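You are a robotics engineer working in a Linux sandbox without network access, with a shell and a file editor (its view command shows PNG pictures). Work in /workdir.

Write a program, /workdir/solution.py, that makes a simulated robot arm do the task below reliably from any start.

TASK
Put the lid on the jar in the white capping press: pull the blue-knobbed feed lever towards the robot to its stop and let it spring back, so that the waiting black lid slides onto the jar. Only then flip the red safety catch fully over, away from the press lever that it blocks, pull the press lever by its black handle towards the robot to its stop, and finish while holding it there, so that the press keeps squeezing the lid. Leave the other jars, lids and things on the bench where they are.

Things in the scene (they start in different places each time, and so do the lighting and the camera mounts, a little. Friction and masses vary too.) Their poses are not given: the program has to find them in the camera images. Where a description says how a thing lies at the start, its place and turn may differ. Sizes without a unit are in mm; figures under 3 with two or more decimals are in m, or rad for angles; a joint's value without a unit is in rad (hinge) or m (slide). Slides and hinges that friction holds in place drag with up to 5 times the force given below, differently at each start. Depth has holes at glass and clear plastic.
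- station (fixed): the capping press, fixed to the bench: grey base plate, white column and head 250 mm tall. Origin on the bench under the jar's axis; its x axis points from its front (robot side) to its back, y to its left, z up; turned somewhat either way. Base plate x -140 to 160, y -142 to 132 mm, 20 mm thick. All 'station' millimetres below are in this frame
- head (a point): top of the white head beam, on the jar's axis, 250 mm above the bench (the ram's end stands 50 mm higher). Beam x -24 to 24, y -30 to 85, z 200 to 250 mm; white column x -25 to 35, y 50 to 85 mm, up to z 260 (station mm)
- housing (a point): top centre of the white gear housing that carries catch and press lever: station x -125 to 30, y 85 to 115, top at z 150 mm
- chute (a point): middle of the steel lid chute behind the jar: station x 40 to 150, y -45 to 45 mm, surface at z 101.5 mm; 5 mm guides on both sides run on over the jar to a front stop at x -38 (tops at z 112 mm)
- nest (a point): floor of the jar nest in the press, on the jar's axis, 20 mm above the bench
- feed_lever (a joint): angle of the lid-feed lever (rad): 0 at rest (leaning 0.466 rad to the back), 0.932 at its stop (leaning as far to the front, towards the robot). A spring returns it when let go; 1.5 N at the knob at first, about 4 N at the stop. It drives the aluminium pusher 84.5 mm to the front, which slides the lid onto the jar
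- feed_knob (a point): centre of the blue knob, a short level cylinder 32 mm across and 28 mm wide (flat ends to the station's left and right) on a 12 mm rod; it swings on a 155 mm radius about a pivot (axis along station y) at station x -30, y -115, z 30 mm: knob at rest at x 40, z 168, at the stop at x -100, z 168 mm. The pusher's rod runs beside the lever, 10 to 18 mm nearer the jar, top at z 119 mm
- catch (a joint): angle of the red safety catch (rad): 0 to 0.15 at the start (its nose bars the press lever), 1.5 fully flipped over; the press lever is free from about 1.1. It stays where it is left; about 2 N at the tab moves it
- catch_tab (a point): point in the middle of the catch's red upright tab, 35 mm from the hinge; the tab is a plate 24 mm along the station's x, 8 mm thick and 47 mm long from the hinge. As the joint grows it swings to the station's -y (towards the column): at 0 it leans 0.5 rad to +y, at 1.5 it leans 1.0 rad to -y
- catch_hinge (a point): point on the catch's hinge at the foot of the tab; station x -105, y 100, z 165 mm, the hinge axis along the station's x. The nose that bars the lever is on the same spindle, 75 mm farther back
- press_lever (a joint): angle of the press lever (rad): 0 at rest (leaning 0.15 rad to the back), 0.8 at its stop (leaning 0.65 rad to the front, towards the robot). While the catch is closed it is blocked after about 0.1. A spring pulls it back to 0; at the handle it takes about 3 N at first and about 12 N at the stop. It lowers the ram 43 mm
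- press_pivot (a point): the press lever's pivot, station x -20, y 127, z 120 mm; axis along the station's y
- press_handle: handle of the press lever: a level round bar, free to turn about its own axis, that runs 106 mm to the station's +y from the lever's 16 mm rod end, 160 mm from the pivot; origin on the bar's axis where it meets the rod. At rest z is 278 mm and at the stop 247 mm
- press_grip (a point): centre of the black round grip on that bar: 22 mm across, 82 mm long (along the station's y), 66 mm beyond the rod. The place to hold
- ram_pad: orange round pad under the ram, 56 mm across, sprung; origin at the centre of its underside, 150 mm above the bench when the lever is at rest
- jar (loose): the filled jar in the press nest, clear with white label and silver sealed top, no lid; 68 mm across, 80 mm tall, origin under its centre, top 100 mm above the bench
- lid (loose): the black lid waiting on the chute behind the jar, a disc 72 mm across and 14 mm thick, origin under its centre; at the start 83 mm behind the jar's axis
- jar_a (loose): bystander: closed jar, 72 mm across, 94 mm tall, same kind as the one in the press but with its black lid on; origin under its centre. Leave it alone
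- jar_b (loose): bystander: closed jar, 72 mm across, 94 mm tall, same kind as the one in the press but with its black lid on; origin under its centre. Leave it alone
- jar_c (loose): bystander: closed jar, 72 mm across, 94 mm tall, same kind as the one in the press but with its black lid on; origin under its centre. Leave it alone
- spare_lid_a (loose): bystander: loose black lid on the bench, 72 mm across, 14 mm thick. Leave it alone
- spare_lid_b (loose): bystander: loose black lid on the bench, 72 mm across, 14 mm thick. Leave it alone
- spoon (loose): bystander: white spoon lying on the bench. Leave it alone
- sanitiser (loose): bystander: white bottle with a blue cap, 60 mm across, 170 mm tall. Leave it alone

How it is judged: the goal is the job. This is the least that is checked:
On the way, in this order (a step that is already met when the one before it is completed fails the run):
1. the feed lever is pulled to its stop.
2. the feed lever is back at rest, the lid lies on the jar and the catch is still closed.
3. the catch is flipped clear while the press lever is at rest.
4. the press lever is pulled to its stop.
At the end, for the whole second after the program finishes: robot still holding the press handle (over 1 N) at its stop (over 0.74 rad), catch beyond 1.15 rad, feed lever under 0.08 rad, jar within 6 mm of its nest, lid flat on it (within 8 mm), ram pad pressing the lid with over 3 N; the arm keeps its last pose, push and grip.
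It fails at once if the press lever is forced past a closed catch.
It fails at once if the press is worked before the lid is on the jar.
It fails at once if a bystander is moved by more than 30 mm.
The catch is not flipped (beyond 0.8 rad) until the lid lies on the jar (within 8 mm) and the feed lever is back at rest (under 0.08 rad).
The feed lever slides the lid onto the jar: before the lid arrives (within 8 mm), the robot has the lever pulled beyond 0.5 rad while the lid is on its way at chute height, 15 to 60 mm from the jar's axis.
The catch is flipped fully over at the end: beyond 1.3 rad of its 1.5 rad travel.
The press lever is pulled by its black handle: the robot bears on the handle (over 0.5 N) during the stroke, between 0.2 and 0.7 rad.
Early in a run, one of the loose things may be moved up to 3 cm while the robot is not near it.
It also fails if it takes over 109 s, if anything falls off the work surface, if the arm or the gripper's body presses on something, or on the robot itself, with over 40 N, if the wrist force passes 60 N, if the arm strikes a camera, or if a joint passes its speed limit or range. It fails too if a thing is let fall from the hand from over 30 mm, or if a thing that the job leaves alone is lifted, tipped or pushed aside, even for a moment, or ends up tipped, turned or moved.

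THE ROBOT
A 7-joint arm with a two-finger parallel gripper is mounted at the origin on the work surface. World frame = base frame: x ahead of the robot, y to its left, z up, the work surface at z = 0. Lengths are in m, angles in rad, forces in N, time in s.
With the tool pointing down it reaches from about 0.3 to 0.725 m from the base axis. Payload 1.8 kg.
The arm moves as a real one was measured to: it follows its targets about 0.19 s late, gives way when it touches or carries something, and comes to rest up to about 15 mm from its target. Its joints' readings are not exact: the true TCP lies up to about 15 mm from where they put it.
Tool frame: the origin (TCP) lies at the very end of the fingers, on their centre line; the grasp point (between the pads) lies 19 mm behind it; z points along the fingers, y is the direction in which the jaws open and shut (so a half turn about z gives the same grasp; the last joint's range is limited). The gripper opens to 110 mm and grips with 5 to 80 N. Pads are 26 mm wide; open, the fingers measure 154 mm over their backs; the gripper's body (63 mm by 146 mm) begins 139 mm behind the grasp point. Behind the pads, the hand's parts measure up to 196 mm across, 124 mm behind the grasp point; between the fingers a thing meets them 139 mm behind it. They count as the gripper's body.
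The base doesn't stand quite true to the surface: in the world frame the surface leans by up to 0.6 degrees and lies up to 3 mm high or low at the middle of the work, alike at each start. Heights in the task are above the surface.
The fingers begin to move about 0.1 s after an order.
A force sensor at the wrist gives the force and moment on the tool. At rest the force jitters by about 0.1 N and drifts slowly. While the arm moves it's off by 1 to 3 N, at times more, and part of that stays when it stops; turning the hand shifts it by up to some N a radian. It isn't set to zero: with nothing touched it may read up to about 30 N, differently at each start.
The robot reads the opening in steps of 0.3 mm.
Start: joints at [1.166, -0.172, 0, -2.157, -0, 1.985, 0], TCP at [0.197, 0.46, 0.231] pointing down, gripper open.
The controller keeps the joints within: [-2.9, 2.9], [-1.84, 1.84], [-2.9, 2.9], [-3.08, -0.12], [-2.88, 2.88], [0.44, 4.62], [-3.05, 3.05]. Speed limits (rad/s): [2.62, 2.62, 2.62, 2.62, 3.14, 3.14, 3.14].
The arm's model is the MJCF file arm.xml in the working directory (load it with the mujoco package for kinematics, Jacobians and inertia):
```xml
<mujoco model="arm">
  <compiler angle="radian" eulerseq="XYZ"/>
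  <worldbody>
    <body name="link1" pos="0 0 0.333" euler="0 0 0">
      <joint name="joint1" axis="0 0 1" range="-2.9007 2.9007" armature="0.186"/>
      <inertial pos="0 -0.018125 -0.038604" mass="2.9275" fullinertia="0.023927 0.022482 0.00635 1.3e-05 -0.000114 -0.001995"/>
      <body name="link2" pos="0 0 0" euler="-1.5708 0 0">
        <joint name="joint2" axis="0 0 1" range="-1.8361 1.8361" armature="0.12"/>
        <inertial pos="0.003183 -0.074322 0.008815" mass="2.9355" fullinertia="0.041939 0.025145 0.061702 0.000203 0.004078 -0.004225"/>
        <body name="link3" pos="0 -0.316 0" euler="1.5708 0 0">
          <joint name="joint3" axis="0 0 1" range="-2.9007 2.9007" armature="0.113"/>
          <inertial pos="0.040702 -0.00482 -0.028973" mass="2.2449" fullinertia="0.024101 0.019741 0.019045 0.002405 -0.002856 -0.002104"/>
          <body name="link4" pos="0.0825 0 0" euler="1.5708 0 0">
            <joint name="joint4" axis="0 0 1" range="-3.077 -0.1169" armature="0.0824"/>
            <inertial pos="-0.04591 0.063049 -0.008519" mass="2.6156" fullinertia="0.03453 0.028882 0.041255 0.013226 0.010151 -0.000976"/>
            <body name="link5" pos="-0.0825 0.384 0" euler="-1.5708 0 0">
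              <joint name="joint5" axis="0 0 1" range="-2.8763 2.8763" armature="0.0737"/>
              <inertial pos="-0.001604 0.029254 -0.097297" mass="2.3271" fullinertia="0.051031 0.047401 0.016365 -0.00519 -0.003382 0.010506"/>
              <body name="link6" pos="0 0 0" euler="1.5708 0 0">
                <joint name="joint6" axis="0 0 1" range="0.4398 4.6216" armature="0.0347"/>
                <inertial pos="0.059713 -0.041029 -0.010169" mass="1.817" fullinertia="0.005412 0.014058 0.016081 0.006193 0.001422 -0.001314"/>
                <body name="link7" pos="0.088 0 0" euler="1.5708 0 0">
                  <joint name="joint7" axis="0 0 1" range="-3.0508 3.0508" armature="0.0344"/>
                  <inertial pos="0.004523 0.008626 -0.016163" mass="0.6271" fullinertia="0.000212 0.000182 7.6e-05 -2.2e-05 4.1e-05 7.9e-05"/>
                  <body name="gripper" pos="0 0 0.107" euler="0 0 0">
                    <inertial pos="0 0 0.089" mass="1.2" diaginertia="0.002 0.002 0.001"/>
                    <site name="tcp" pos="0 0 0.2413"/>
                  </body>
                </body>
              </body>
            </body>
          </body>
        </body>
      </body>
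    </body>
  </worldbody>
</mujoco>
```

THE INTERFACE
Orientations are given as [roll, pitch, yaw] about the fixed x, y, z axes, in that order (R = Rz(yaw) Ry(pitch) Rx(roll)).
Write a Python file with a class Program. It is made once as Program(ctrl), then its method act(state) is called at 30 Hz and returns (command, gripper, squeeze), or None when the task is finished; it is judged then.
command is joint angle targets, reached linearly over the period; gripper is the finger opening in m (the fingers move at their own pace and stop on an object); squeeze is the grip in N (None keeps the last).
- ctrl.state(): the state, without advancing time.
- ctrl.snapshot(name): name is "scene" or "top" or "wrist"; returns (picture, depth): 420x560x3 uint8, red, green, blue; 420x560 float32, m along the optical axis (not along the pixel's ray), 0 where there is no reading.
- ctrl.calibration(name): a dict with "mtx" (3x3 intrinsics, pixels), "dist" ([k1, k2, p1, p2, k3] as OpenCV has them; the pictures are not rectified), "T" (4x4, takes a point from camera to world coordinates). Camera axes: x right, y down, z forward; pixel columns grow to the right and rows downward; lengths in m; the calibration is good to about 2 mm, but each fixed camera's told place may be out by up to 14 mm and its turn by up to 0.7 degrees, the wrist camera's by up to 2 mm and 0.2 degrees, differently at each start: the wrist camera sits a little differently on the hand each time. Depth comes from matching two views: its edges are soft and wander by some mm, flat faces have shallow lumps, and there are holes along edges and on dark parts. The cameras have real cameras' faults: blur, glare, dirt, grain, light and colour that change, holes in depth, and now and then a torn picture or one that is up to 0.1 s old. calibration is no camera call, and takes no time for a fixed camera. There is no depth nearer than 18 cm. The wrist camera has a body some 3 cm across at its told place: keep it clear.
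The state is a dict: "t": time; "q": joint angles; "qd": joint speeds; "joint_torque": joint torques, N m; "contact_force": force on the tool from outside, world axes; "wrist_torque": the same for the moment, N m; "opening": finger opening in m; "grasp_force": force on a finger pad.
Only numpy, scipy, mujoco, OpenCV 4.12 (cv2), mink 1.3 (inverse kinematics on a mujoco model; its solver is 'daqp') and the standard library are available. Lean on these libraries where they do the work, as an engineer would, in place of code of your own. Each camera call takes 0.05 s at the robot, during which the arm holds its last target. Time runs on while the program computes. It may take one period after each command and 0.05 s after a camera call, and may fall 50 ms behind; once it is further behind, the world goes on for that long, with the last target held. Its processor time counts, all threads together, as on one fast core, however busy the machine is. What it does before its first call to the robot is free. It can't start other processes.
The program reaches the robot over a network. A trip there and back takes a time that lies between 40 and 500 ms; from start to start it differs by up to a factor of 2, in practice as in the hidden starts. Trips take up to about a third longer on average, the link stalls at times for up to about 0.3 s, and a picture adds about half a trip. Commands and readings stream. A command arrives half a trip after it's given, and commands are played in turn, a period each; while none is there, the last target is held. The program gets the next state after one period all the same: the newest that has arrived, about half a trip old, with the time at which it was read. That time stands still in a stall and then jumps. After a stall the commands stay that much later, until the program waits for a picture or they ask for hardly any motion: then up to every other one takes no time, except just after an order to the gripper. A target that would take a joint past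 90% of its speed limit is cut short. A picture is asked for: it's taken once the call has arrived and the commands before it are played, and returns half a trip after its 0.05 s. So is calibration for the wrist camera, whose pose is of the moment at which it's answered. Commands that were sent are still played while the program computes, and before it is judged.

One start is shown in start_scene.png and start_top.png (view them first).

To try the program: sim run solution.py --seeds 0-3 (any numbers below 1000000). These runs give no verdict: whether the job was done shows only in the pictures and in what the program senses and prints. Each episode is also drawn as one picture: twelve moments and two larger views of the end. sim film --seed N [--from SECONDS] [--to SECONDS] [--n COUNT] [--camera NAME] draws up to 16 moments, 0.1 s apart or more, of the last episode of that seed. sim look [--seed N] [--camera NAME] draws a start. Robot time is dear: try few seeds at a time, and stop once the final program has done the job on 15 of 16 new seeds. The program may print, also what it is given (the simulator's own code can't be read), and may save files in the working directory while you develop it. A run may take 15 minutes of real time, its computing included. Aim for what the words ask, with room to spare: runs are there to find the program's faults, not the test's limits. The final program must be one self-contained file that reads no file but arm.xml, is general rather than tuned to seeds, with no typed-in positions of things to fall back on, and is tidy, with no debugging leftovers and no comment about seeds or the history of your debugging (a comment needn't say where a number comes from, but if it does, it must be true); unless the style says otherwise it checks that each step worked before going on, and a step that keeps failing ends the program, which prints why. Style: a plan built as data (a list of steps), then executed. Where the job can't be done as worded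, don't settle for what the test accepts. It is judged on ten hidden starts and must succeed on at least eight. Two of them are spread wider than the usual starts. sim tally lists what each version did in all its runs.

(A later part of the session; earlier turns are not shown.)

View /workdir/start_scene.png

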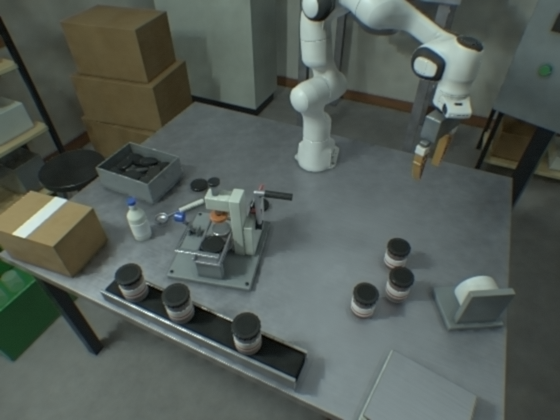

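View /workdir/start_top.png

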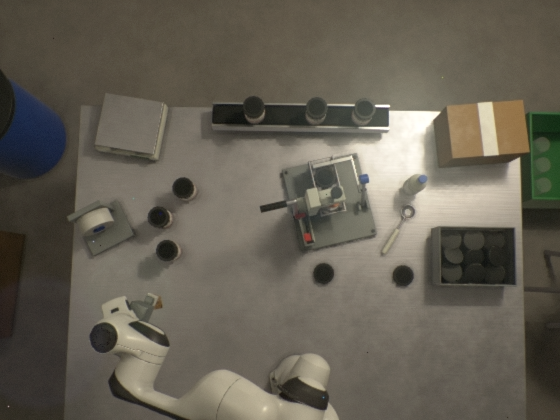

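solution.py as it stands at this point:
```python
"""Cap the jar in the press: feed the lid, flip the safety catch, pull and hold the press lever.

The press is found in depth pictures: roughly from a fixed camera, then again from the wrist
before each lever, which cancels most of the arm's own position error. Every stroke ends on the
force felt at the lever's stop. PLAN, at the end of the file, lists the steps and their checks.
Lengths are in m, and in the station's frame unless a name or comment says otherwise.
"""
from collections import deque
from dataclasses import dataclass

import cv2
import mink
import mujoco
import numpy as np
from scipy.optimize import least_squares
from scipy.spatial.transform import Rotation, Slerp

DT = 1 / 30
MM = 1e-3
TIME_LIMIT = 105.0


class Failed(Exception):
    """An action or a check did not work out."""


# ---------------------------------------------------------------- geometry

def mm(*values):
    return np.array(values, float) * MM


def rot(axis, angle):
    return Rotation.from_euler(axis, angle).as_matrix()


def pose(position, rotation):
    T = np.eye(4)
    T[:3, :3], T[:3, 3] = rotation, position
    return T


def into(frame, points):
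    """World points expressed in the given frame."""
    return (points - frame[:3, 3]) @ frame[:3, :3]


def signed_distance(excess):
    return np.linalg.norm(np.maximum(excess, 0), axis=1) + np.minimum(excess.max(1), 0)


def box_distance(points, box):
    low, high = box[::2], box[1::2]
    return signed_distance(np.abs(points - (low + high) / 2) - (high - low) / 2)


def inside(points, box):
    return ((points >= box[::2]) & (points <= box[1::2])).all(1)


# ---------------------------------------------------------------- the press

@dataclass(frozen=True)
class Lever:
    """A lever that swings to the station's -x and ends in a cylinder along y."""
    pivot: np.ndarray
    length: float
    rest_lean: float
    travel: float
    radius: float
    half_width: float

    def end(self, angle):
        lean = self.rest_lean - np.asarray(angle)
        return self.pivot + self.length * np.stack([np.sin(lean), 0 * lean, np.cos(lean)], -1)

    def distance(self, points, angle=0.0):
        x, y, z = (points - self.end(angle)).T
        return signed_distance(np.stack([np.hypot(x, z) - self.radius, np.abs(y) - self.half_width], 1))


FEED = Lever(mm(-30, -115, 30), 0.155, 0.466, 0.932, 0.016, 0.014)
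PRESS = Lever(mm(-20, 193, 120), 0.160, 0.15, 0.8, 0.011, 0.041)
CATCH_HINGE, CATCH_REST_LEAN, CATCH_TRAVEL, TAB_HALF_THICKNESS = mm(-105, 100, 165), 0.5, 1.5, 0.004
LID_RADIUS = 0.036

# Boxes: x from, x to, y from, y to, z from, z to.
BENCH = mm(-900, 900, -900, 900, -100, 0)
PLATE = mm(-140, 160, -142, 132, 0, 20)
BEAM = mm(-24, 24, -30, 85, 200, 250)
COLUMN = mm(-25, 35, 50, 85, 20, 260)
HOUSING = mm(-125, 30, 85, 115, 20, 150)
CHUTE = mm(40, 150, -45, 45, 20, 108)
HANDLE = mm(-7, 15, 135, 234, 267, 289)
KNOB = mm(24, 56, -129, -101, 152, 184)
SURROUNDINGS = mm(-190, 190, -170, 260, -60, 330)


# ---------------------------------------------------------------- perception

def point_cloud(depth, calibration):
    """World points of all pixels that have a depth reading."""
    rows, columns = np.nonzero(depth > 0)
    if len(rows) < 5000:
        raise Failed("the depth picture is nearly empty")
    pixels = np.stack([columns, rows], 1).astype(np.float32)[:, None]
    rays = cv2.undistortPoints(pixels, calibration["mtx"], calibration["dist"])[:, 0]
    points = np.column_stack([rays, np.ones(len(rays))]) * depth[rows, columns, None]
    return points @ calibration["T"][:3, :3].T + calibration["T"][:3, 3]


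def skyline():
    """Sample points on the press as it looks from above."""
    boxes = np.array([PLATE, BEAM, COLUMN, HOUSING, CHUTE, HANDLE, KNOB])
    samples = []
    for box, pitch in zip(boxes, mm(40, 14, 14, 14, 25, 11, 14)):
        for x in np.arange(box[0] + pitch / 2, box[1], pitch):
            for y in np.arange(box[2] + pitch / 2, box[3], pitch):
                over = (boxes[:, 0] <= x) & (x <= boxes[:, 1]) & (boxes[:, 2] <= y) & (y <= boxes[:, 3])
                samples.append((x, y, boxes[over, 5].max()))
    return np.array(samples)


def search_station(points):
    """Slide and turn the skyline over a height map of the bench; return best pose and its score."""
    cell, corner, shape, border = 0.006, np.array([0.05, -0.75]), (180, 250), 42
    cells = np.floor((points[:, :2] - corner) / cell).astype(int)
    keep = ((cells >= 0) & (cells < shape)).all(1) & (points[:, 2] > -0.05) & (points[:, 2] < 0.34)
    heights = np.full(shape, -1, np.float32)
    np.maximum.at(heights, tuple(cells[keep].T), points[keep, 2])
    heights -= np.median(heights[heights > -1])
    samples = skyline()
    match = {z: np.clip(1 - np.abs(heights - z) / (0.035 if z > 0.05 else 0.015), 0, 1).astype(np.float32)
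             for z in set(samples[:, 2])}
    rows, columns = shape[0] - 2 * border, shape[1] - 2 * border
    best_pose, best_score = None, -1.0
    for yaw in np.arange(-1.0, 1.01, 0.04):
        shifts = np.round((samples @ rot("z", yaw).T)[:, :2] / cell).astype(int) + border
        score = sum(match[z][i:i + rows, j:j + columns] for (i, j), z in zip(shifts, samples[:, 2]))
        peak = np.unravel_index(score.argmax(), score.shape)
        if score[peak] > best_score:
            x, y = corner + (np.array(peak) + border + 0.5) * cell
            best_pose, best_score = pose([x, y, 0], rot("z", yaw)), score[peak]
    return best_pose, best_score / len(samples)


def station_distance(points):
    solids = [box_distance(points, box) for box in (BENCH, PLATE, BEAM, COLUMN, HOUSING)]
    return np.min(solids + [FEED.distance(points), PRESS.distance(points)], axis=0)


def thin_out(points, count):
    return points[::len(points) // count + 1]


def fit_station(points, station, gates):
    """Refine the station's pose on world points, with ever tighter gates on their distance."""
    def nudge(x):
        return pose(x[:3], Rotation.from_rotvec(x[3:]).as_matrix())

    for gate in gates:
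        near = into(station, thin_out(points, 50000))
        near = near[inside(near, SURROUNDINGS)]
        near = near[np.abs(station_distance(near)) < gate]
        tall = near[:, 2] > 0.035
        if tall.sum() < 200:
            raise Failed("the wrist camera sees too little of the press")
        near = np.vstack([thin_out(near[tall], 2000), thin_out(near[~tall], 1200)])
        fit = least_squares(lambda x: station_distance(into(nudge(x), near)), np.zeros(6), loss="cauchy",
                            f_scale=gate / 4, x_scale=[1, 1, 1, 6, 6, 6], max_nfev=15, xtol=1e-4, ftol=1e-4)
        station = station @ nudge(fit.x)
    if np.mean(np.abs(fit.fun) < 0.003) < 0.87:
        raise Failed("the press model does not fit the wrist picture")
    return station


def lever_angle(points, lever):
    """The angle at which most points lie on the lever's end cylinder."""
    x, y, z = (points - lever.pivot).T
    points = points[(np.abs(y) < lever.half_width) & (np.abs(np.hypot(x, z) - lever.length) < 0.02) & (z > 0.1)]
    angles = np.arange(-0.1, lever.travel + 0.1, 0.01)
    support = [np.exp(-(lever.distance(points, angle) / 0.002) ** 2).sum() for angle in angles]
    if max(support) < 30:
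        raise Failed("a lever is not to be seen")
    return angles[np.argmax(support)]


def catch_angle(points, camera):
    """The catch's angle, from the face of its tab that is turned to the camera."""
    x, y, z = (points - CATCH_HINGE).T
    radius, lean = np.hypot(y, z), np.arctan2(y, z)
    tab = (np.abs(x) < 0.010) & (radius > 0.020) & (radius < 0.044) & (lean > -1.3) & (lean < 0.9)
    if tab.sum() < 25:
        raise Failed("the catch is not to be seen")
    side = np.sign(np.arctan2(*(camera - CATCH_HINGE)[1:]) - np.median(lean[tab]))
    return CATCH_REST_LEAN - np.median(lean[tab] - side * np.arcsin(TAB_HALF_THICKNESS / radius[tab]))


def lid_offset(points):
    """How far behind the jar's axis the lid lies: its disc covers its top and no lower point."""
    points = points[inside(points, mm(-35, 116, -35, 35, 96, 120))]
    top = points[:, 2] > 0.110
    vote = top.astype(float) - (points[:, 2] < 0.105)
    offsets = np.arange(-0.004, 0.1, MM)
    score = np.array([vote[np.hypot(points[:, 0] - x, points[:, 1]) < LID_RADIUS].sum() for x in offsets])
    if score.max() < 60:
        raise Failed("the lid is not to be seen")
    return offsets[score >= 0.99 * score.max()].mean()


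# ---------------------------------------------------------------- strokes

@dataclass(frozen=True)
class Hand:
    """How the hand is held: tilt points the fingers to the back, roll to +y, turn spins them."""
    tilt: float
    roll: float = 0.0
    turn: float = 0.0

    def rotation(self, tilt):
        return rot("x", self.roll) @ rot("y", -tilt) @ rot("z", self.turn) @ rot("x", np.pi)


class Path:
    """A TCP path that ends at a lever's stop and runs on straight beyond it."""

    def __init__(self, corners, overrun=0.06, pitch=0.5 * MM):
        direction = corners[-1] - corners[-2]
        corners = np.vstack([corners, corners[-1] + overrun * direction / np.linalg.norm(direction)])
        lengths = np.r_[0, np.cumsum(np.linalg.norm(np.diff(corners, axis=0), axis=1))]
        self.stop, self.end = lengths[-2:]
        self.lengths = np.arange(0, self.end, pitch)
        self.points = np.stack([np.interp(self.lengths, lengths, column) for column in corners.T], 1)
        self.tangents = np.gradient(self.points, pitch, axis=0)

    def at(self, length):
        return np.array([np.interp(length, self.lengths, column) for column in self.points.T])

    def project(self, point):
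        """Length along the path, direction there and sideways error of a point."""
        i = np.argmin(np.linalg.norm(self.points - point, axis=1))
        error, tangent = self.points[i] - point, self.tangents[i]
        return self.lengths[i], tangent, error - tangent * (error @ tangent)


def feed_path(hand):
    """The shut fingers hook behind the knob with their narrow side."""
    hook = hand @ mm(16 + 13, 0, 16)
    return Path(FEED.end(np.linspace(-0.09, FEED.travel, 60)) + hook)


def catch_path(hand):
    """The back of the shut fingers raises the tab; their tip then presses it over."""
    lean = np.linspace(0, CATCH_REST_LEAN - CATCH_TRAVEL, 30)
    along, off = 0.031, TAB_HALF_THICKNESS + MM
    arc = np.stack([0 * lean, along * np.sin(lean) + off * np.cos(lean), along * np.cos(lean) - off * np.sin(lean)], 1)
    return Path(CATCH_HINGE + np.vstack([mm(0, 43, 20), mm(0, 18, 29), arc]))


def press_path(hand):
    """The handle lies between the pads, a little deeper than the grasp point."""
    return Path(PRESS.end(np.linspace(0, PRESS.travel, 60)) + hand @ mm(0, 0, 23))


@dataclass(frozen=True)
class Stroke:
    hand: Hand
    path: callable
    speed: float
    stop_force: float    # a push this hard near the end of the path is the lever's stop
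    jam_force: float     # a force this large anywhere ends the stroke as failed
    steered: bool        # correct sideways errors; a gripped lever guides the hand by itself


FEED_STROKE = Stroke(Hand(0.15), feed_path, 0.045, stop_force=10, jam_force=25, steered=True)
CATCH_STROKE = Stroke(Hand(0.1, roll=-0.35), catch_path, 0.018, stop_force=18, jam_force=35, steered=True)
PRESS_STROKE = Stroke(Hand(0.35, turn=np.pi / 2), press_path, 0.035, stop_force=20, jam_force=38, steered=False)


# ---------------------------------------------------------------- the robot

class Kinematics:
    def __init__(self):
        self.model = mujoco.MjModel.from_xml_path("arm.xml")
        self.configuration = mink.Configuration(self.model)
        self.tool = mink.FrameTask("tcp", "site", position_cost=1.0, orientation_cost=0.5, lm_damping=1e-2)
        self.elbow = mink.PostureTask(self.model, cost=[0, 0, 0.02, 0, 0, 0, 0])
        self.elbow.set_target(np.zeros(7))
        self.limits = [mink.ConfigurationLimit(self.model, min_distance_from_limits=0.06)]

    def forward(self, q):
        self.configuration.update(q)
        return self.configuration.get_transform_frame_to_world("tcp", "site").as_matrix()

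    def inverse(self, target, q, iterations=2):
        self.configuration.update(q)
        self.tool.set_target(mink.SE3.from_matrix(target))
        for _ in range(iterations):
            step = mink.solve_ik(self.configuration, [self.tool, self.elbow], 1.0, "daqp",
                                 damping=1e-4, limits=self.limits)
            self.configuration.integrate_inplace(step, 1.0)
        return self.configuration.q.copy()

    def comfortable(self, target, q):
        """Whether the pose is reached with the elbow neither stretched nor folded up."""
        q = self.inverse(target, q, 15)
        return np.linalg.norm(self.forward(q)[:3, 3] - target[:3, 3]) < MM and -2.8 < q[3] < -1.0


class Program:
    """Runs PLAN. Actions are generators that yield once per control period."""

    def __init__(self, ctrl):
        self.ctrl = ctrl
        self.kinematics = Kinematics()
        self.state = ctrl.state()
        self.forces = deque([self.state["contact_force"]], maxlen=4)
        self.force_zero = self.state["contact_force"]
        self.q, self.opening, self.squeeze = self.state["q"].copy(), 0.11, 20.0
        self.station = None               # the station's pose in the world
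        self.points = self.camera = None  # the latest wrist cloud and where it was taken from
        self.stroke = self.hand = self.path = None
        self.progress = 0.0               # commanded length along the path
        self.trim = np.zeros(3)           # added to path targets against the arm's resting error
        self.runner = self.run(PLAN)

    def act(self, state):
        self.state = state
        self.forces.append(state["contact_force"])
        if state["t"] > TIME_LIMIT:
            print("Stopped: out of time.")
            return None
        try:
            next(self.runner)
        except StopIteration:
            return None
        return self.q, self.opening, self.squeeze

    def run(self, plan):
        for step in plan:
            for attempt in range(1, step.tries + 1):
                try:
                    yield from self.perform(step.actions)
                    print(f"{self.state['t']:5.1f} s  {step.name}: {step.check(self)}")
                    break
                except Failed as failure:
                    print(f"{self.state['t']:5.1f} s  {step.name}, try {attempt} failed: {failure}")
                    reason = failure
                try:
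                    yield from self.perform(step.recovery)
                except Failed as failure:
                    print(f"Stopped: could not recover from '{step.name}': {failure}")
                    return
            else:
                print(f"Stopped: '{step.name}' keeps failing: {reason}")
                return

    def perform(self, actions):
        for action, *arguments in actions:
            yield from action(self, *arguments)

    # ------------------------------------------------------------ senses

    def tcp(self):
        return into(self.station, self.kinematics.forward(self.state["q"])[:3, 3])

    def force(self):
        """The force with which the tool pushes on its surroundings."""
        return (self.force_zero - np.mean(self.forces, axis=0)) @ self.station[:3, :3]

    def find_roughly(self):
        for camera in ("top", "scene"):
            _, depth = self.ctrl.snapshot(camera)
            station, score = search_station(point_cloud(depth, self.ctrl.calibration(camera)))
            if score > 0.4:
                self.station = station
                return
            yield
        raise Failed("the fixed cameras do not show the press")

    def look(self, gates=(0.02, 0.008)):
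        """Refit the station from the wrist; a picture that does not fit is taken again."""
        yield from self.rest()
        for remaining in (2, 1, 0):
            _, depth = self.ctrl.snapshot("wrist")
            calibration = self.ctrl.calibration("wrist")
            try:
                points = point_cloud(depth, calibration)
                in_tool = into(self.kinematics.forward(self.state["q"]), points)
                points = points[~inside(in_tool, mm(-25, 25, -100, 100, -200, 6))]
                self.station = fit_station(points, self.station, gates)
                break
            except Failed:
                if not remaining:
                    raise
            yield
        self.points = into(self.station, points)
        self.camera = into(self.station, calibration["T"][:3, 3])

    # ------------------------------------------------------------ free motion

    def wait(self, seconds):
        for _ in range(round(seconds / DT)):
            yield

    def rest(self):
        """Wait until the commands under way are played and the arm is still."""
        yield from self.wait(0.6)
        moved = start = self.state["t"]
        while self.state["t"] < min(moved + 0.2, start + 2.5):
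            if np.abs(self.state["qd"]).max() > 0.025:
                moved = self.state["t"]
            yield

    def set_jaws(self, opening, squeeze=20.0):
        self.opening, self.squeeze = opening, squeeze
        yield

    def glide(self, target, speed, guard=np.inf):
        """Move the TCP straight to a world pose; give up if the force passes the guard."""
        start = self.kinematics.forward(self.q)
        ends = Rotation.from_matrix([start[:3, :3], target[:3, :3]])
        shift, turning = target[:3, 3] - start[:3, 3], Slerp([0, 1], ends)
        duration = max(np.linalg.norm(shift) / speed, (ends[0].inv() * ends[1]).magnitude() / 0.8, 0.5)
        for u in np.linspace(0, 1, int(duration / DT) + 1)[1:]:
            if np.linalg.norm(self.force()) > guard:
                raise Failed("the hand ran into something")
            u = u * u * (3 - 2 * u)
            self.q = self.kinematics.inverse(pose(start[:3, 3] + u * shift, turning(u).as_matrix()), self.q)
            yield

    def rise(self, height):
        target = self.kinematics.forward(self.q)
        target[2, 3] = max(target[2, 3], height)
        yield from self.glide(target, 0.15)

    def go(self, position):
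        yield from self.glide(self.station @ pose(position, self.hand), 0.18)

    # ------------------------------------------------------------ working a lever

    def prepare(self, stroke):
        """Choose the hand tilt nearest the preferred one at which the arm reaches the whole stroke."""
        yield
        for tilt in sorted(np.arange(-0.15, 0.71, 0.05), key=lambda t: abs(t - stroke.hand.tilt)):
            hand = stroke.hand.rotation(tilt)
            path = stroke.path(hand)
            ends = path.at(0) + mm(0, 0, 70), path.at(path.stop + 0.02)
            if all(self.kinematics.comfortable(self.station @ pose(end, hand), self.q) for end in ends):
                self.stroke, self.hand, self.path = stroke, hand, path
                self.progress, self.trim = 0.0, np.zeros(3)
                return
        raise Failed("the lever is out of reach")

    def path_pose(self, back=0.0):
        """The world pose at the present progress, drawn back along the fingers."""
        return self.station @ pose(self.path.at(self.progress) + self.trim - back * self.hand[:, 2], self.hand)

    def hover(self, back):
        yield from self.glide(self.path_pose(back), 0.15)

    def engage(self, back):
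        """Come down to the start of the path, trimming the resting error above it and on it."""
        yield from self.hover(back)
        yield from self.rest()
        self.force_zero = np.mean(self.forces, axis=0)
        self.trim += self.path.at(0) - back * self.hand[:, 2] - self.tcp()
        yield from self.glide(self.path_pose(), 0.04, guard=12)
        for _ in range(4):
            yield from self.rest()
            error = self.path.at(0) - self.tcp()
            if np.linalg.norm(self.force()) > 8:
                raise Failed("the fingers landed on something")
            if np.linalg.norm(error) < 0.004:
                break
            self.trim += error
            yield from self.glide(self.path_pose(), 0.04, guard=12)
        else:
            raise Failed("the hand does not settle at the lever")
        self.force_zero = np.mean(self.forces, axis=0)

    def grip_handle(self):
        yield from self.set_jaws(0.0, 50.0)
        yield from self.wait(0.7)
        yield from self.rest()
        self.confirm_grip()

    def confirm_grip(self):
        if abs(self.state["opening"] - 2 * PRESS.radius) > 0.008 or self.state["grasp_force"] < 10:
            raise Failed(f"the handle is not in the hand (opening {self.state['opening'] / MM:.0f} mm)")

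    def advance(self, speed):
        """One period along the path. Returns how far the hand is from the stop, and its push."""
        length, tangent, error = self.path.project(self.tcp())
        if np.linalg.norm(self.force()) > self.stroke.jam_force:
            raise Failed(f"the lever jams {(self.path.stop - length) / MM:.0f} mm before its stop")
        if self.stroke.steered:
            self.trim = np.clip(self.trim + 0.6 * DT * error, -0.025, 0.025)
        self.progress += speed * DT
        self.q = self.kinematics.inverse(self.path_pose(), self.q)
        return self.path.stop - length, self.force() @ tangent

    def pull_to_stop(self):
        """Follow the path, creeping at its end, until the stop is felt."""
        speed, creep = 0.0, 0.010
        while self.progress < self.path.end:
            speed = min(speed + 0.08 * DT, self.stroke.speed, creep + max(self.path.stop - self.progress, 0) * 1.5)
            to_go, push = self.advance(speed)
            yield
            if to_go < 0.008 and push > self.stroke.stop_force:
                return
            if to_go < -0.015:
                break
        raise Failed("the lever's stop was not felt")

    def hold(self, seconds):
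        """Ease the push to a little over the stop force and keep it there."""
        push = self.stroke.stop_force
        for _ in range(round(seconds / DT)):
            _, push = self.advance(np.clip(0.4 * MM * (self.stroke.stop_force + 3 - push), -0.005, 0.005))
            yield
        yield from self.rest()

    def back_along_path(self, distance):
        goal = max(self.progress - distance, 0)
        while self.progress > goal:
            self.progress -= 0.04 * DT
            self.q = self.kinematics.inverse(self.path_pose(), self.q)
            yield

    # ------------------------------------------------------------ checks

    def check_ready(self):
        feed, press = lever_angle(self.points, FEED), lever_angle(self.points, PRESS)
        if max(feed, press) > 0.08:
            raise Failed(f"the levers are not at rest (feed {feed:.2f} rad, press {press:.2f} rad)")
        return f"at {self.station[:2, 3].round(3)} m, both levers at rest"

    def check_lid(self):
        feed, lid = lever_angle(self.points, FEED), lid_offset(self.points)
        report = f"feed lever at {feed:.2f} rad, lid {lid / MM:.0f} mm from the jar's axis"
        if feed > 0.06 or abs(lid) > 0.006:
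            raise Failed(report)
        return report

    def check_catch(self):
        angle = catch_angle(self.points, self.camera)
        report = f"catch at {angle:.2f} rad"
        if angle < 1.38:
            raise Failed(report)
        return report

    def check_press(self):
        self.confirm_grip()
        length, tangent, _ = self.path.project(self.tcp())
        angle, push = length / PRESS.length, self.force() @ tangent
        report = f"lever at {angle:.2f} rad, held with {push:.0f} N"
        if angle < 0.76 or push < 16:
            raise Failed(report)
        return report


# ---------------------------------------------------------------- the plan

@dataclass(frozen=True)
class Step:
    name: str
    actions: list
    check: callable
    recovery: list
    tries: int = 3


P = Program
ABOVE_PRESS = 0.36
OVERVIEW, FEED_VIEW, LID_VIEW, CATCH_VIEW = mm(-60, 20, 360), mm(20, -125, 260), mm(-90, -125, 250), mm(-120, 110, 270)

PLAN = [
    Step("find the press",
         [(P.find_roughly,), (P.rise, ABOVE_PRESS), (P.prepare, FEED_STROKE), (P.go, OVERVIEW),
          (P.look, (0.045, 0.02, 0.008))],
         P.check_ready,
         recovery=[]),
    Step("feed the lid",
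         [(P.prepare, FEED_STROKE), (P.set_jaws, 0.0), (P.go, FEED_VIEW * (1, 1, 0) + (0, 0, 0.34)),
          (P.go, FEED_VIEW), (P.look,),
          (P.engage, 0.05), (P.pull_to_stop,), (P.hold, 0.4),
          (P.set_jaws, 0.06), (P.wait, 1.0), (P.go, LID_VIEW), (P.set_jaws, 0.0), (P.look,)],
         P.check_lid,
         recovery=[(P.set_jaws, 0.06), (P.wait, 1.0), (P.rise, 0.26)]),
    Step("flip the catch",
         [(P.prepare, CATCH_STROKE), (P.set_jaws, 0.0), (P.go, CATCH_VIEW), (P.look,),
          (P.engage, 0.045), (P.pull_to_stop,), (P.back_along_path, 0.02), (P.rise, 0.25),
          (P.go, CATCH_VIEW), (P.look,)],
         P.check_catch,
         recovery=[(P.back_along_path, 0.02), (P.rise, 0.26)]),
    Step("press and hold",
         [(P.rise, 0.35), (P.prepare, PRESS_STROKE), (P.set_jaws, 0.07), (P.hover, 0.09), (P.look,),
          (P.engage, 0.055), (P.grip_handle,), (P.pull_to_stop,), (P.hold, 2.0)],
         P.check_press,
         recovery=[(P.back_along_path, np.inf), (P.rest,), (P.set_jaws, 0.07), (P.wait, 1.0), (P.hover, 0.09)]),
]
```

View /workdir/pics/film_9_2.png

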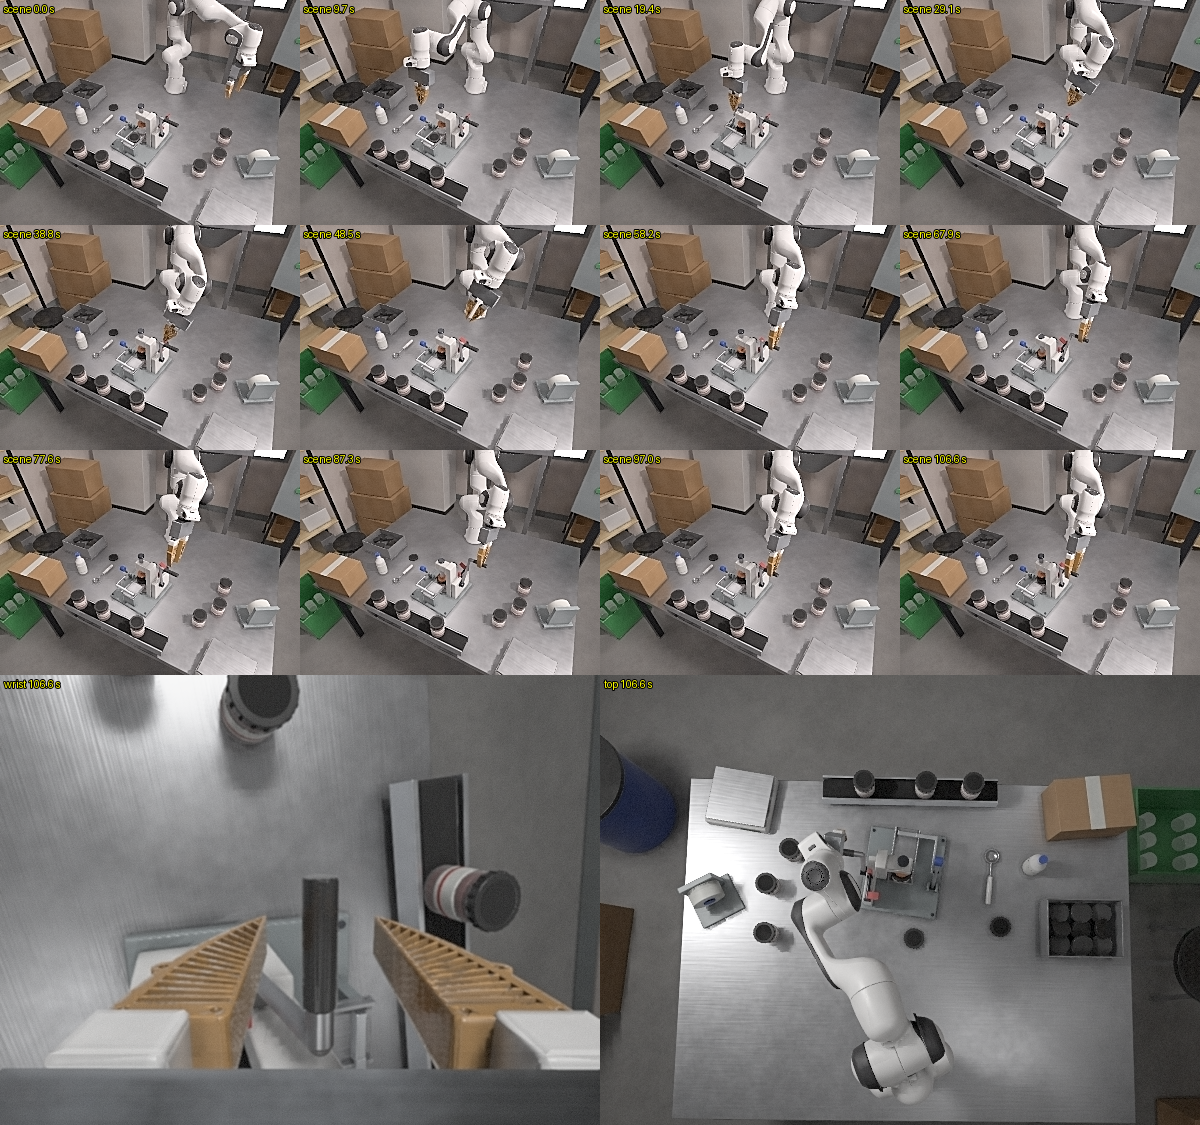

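```bash
cd /workdir; python - <<'E'
s=open('solution.py').read()
def rep(a,b):
    global s
    assert s.count(a)==1,a
    s=s.replace(a,b)
def between(a,b,new):
    global s
    i=s.index(a); j=s.index(b,i); s=s[:i]+new+s[j:]
rep("from scipy.optimize","from scipy.ndimage import gaussian_filter1d\nfrom scipy.optimize")
rep("""Every stroke ends on the
force felt at the lever's stop. PLAN,""","""A stroke ends when the
lever's stop is felt. PLAN,""")
between("class Path:","def feed_path",'''class Path:
    """A TCP path that leads to a lever's stop and runs on straight beyond it."""

    def __init__(self, corners, overrun=0.04, pitch=0.25 * MM):
        direction = corners[-1] - corners[-2]
        corners = np.vstack([corners, corners[-1] + overrun * direction / np.linalg.norm(direction)])
        lengths = np.r_[0, np.cumsum(np.linalg.norm(np.diff(corners, axis=0), axis=1))]
        self.stop = lengths[-2]
        self.lengths = np.arange(0, lengths[-1], pitch)
        self.points = np.stack([np.interp(self.lengths, lengths, column) for column in corners.T], 1)
        self.tangents = gaussian_filter1d(np.gradient(self.points, pitch, axis=0), 3 * MM / pitch, axis=0)

    def at(self, length, lead=0.0):
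        """The point at a length along the path, moved on by lead along the tangent there."""
        return np.array([np.interp(length, self.lengths, column) for column in (self.points + lead * self.tangents).T])

    def project(self, point):
        """Length along the path, direction there and sideways error of a point."""
        i = np.argmin(np.linalg.norm(self.points - point, axis=1))
        error, tangent = self.points[i] - point, self.tangents[i]
        return self.lengths[i], tangent, error - tangent * (error @ tangent)


''')
between("    stop_force: float","\n\n# ---------------------------------------------------------------- the robot",'''    stop_rise: float     # the stop is where the push rises by this much and the lever moves no more
    jam_force: float     # a force this large anywhere ends the stroke as failed
    steered: bool        # correct sideways errors; a gripped lever guides the hand by itself


FEED_STROKE = Stroke(Hand(0.15), feed_path, 0.045, stop_rise=4, jam_force=22, steered=True)
CATCH_STROKE = Stroke(Hand(0.1, roll=-0.35), catch_path, 0.02, stop_rise=4, jam_force=32, steered=True)
PRESS_STROKE = Stroke(Hand(0.35, turn=np.pi / 2), press_path, 0.04, stop_rise=6, jam_force=38, steered=False)
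CREEP_SPEED = 0.018
MAX_LEAD = 0.13          # the arm is soft, about 0.3 N/mm: its target must lead the hand to make a force
''')
rep("""        self.progress = 0.0               # commanded length along the path
""","""        self.progress = 0.0               # commanded length along the path
        self.anchor = 0.0                 # where the target leaves the path to lead along its tangent
        self.stop_push = 0.0              # the push with which the last stop was reached
""")
rep("self.progress, self.trim = 0.0, np.zeros(3)","self.progress, self.anchor, self.trim = 0.0, 0.0, np.zeros(3)")
rep("""        return self.station @ pose(self.path.at(self.progress) + self.trim - back * self.hand[:, 2], self.hand)
""","""        target = self.path.at(self.anchor, self.progress - self.anchor)
        return self.station @ pose(target + self.trim - back * self.hand[:, 2], self.hand)
""")
rep("if np.linalg.norm(self.force()) > 8:","if np.linalg.norm(self.force()) > 8 or np.linalg.norm(error) > 0.02:")
between("    def advance(","    # ------------------------------------------------------------ checks",'''    def pull_to_stop(self):
        """Follow the path, creeping at its end, until the lever stands still under a rising push."""
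        speed, stood_at = 0.0, -np.inf
        while True:
            length, tangent, error = self.path.project(self.tcp())
            to_go, push = self.path.stop - length, self.force() @ tangent
            if length > stood_at + 1.2 * MM:
                stood_at, self.stop_push = length, push
            if to_go < 0.008 and push > self.stop_push + self.stroke.stop_rise:
                return
            if np.linalg.norm(self.force()) > self.stroke.jam_force or self.progress - length > MAX_LEAD:
                raise Failed(f"the lever jams {to_go / MM:.0f} mm before its stop")
            if to_go < -0.018:
                raise Failed("the hand went past the lever's stop without feeling it")
            if self.stroke.steered and to_go > 0.005:
                self.trim = np.clip(self.trim + 0.6 * DT * error, -0.025, 0.025)
            speed = min(speed + 0.08 * DT, self.stroke.speed, CREEP_SPEED + 0.6 * max(to_go - 0.02, 0))
            self.progress += speed * DT
            wanted = min(self.progress, length + 0.5 * speed)
            self.anchor += np.clip(wanted - self.anchor, 0, 2 * speed * DT)
            self.q = self.kinematics.inverse(self.path_pose(), self.q)
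            yield

    def ease_back(self, lead):
        """Draw the target back along the path until it leads the hand by no more than this."""
        goal = max(self.path.project(self.tcp())[0] + lead, 0)
        while self.progress > goal:
            self.progress = max(self.progress - 0.06 * DT, goal)
            self.anchor = min(self.anchor, self.progress)
            self.q = self.kinematics.inverse(self.path_pose(), self.q)
            yield

''')
rep("push < 16","push < self.stop_push + 2")
rep("""(P.pull_to_stop,), (P.hold, 0.4),
          (P.set_jaws, 0.06), (P.wait, 1.0)""","""(P.pull_to_stop,), (P.wait, 0.3), (P.ease_back, 0.02),
          (P.set_jaws, 0.06), (P.wait, 1.0)""")
rep("recovery=[(P.set_jaws, 0.06),","recovery=[(P.ease_back, 0.0), (P.set_jaws, 0.06),")
rep("(P.back_along_path, 0.02), (P.rise, 0.25)","(P.ease_back, -0.01), (P.rise, 0.25)")
rep("(P.back_along_path, 0.02), (P.rise, 0.26)","(P.ease_back, -0.01), (P.rise, 0.26)")
rep("(P.hold, 2.0)","(P.wait, 0.5), (P.rest,)")
rep("(P.back_along_path, np.inf)","(P.ease_back, -np.inf)")
open('solution.py','w').write(s)
E
sed -i "s/'err',/'stop_push %.1f'%s.stop_push,'err',/" dbg_tail.py
cat solution.py dbg_tail.py > dbg.py; sim run dbg.py --seeds 0-2
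```

```text
seed 0: ran (57.83 s, 0.97 s of it while the program computed)
  peaks (forces smoothed over 0.04 s; joint_speed as a share of its limit): {'wrist_N': 20.78, 'joint_speed': 0.38}
  printed:
      4.6 s  find the press: at [0.538 0.051] m, both levers at rest
       stop t 19.4 past 2.3 lead 41.1 F [-10.4   0.4  -2.7] stop_push 6.4 err [-0.8 -0.6  1.6] trim [ 1.6 -1.7 -0.5] tilt 0.15 q4 -2.81
     22.5 s  feed the lid: feed lever at -0.00 rad, lid -2 mm from the jar's axis
       stop t 36.0 past 2.1 lead 24.4 F [ 0.  -2.3 -6.6] stop_push 2.2 err [-1.4 -1.6  1.6] trim [1.5 0.1 2.7] tilt 0.10 q4 -2.12
     38.6 s  flip the catch: catch at 1.50 rad
       stop t 55.0 past 2.3 lead 60.6 F [-12.2   3.3 -13.3] stop_push 11.7 err [ 1.9 -0.3 -2.6] trim [-0.9  3.4  2.3] tilt 0.35 q4 -2.30
     56.3 s  press and hold: lever at 0.82 rad, held with 20 N
    /workdir/d/r_0.538_0.051.pkl yaw -0.40
seed 1: ran (56.35 s, 0.93 s of it while the program computed)
  peaks (forces smoothed over 0.04 s; joint_speed as a share of its limit): {'wrist_N': 20.3, 'joint_speed': 0.39}
  printed:
      4.0 s  find the press: at [0.524 0.157] m, both levers at rest
       stop t 17.7 past 2.3 lead 36.8 F [-8.1  0.8 -2.6] stop_push 4.3 err [-0.9 -0.1  1.9] trim [ 0.9  4.4 -0.4] tilt 0.15 q4 -2.71
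     20.7 s  feed the lid: feed lever at -0.00 rad, lid -0 mm from the jar's axis
       stop t 34.4 past 2.9 lead 28.7 F [ 0.8 -4.2 -9.7] stop_push 5.9 err [-3.  -1.   0.9] trim [-1.1 -1.   1.7] tilt 0.10 q4 -2.33
     36.8 s  flip the catch: catch at 1.49 rad
       stop t 53.5 past 0.5 lead 62.3 F [-13.6   2.9 -11.7] stop_push 11.9 err [ 1.9 -0.8 -2.6] trim [0.5 3.3 3. ] tilt 0.35 q4 -2.58
     54.8 s  press and hold: lever at 0.80 rad, held with 20 N
    /workdir/d/r_0.524_0.157.pkl yaw 0.06
seed 2: ran (60.3 s, 1.01 s of it while the program computed)
  peaks (forces smoothed over 0.04 s; joint_speed as a share of its limit): {'wrist_N': 24.94, 'joint_speed': 0.39}
  printed:
      5.0 s  find the press: at [0.614 0.023] m, both levers at rest
       stop t 19.2 past 2.3 lead 42.1 F [-8.4  1.8 -2.7] stop_push 4.7 err [-1.5 -0.2  3.1] trim [0.7 4.7 0.1] tilt 0.15 q4 -2.53
     22.4 s  feed the lid: feed lever at -0.00 rad, lid -2 mm from the jar's axis
       stop t 36.8 past 3.4 lead 33.1 F [ -0.2  -4.3 -10.4] stop_push 6.5 err [-4.  -0.2  0.2] trim [-3.6 -1.2  2.1] tilt 0.10 q4 -2.17
     39.4 s  flip the catch: catch at 1.51 rad
       stop t 57.4 past 2.8 lead 80.4 F [-17.2   3.9 -14. ] stop_push 16.1 err [ 3.  -0.4 -4. ] trim [0.5 3.3 3.8] tilt 0.35 q4 -2.50
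     58.7 s  press and hold: lever at 0.82 rad, held with 25 N
    /workdir/d/r_0.614_0.023.pkl yaw -0.16
seed 0 drawn, picture: /workdir/pics/film_12_0.png
seed 1 drawn, picture: /workdir/pics/film_12_1.png
seed 2 drawn, picture: /workdir/pics/film_12_2.png
3 run
```

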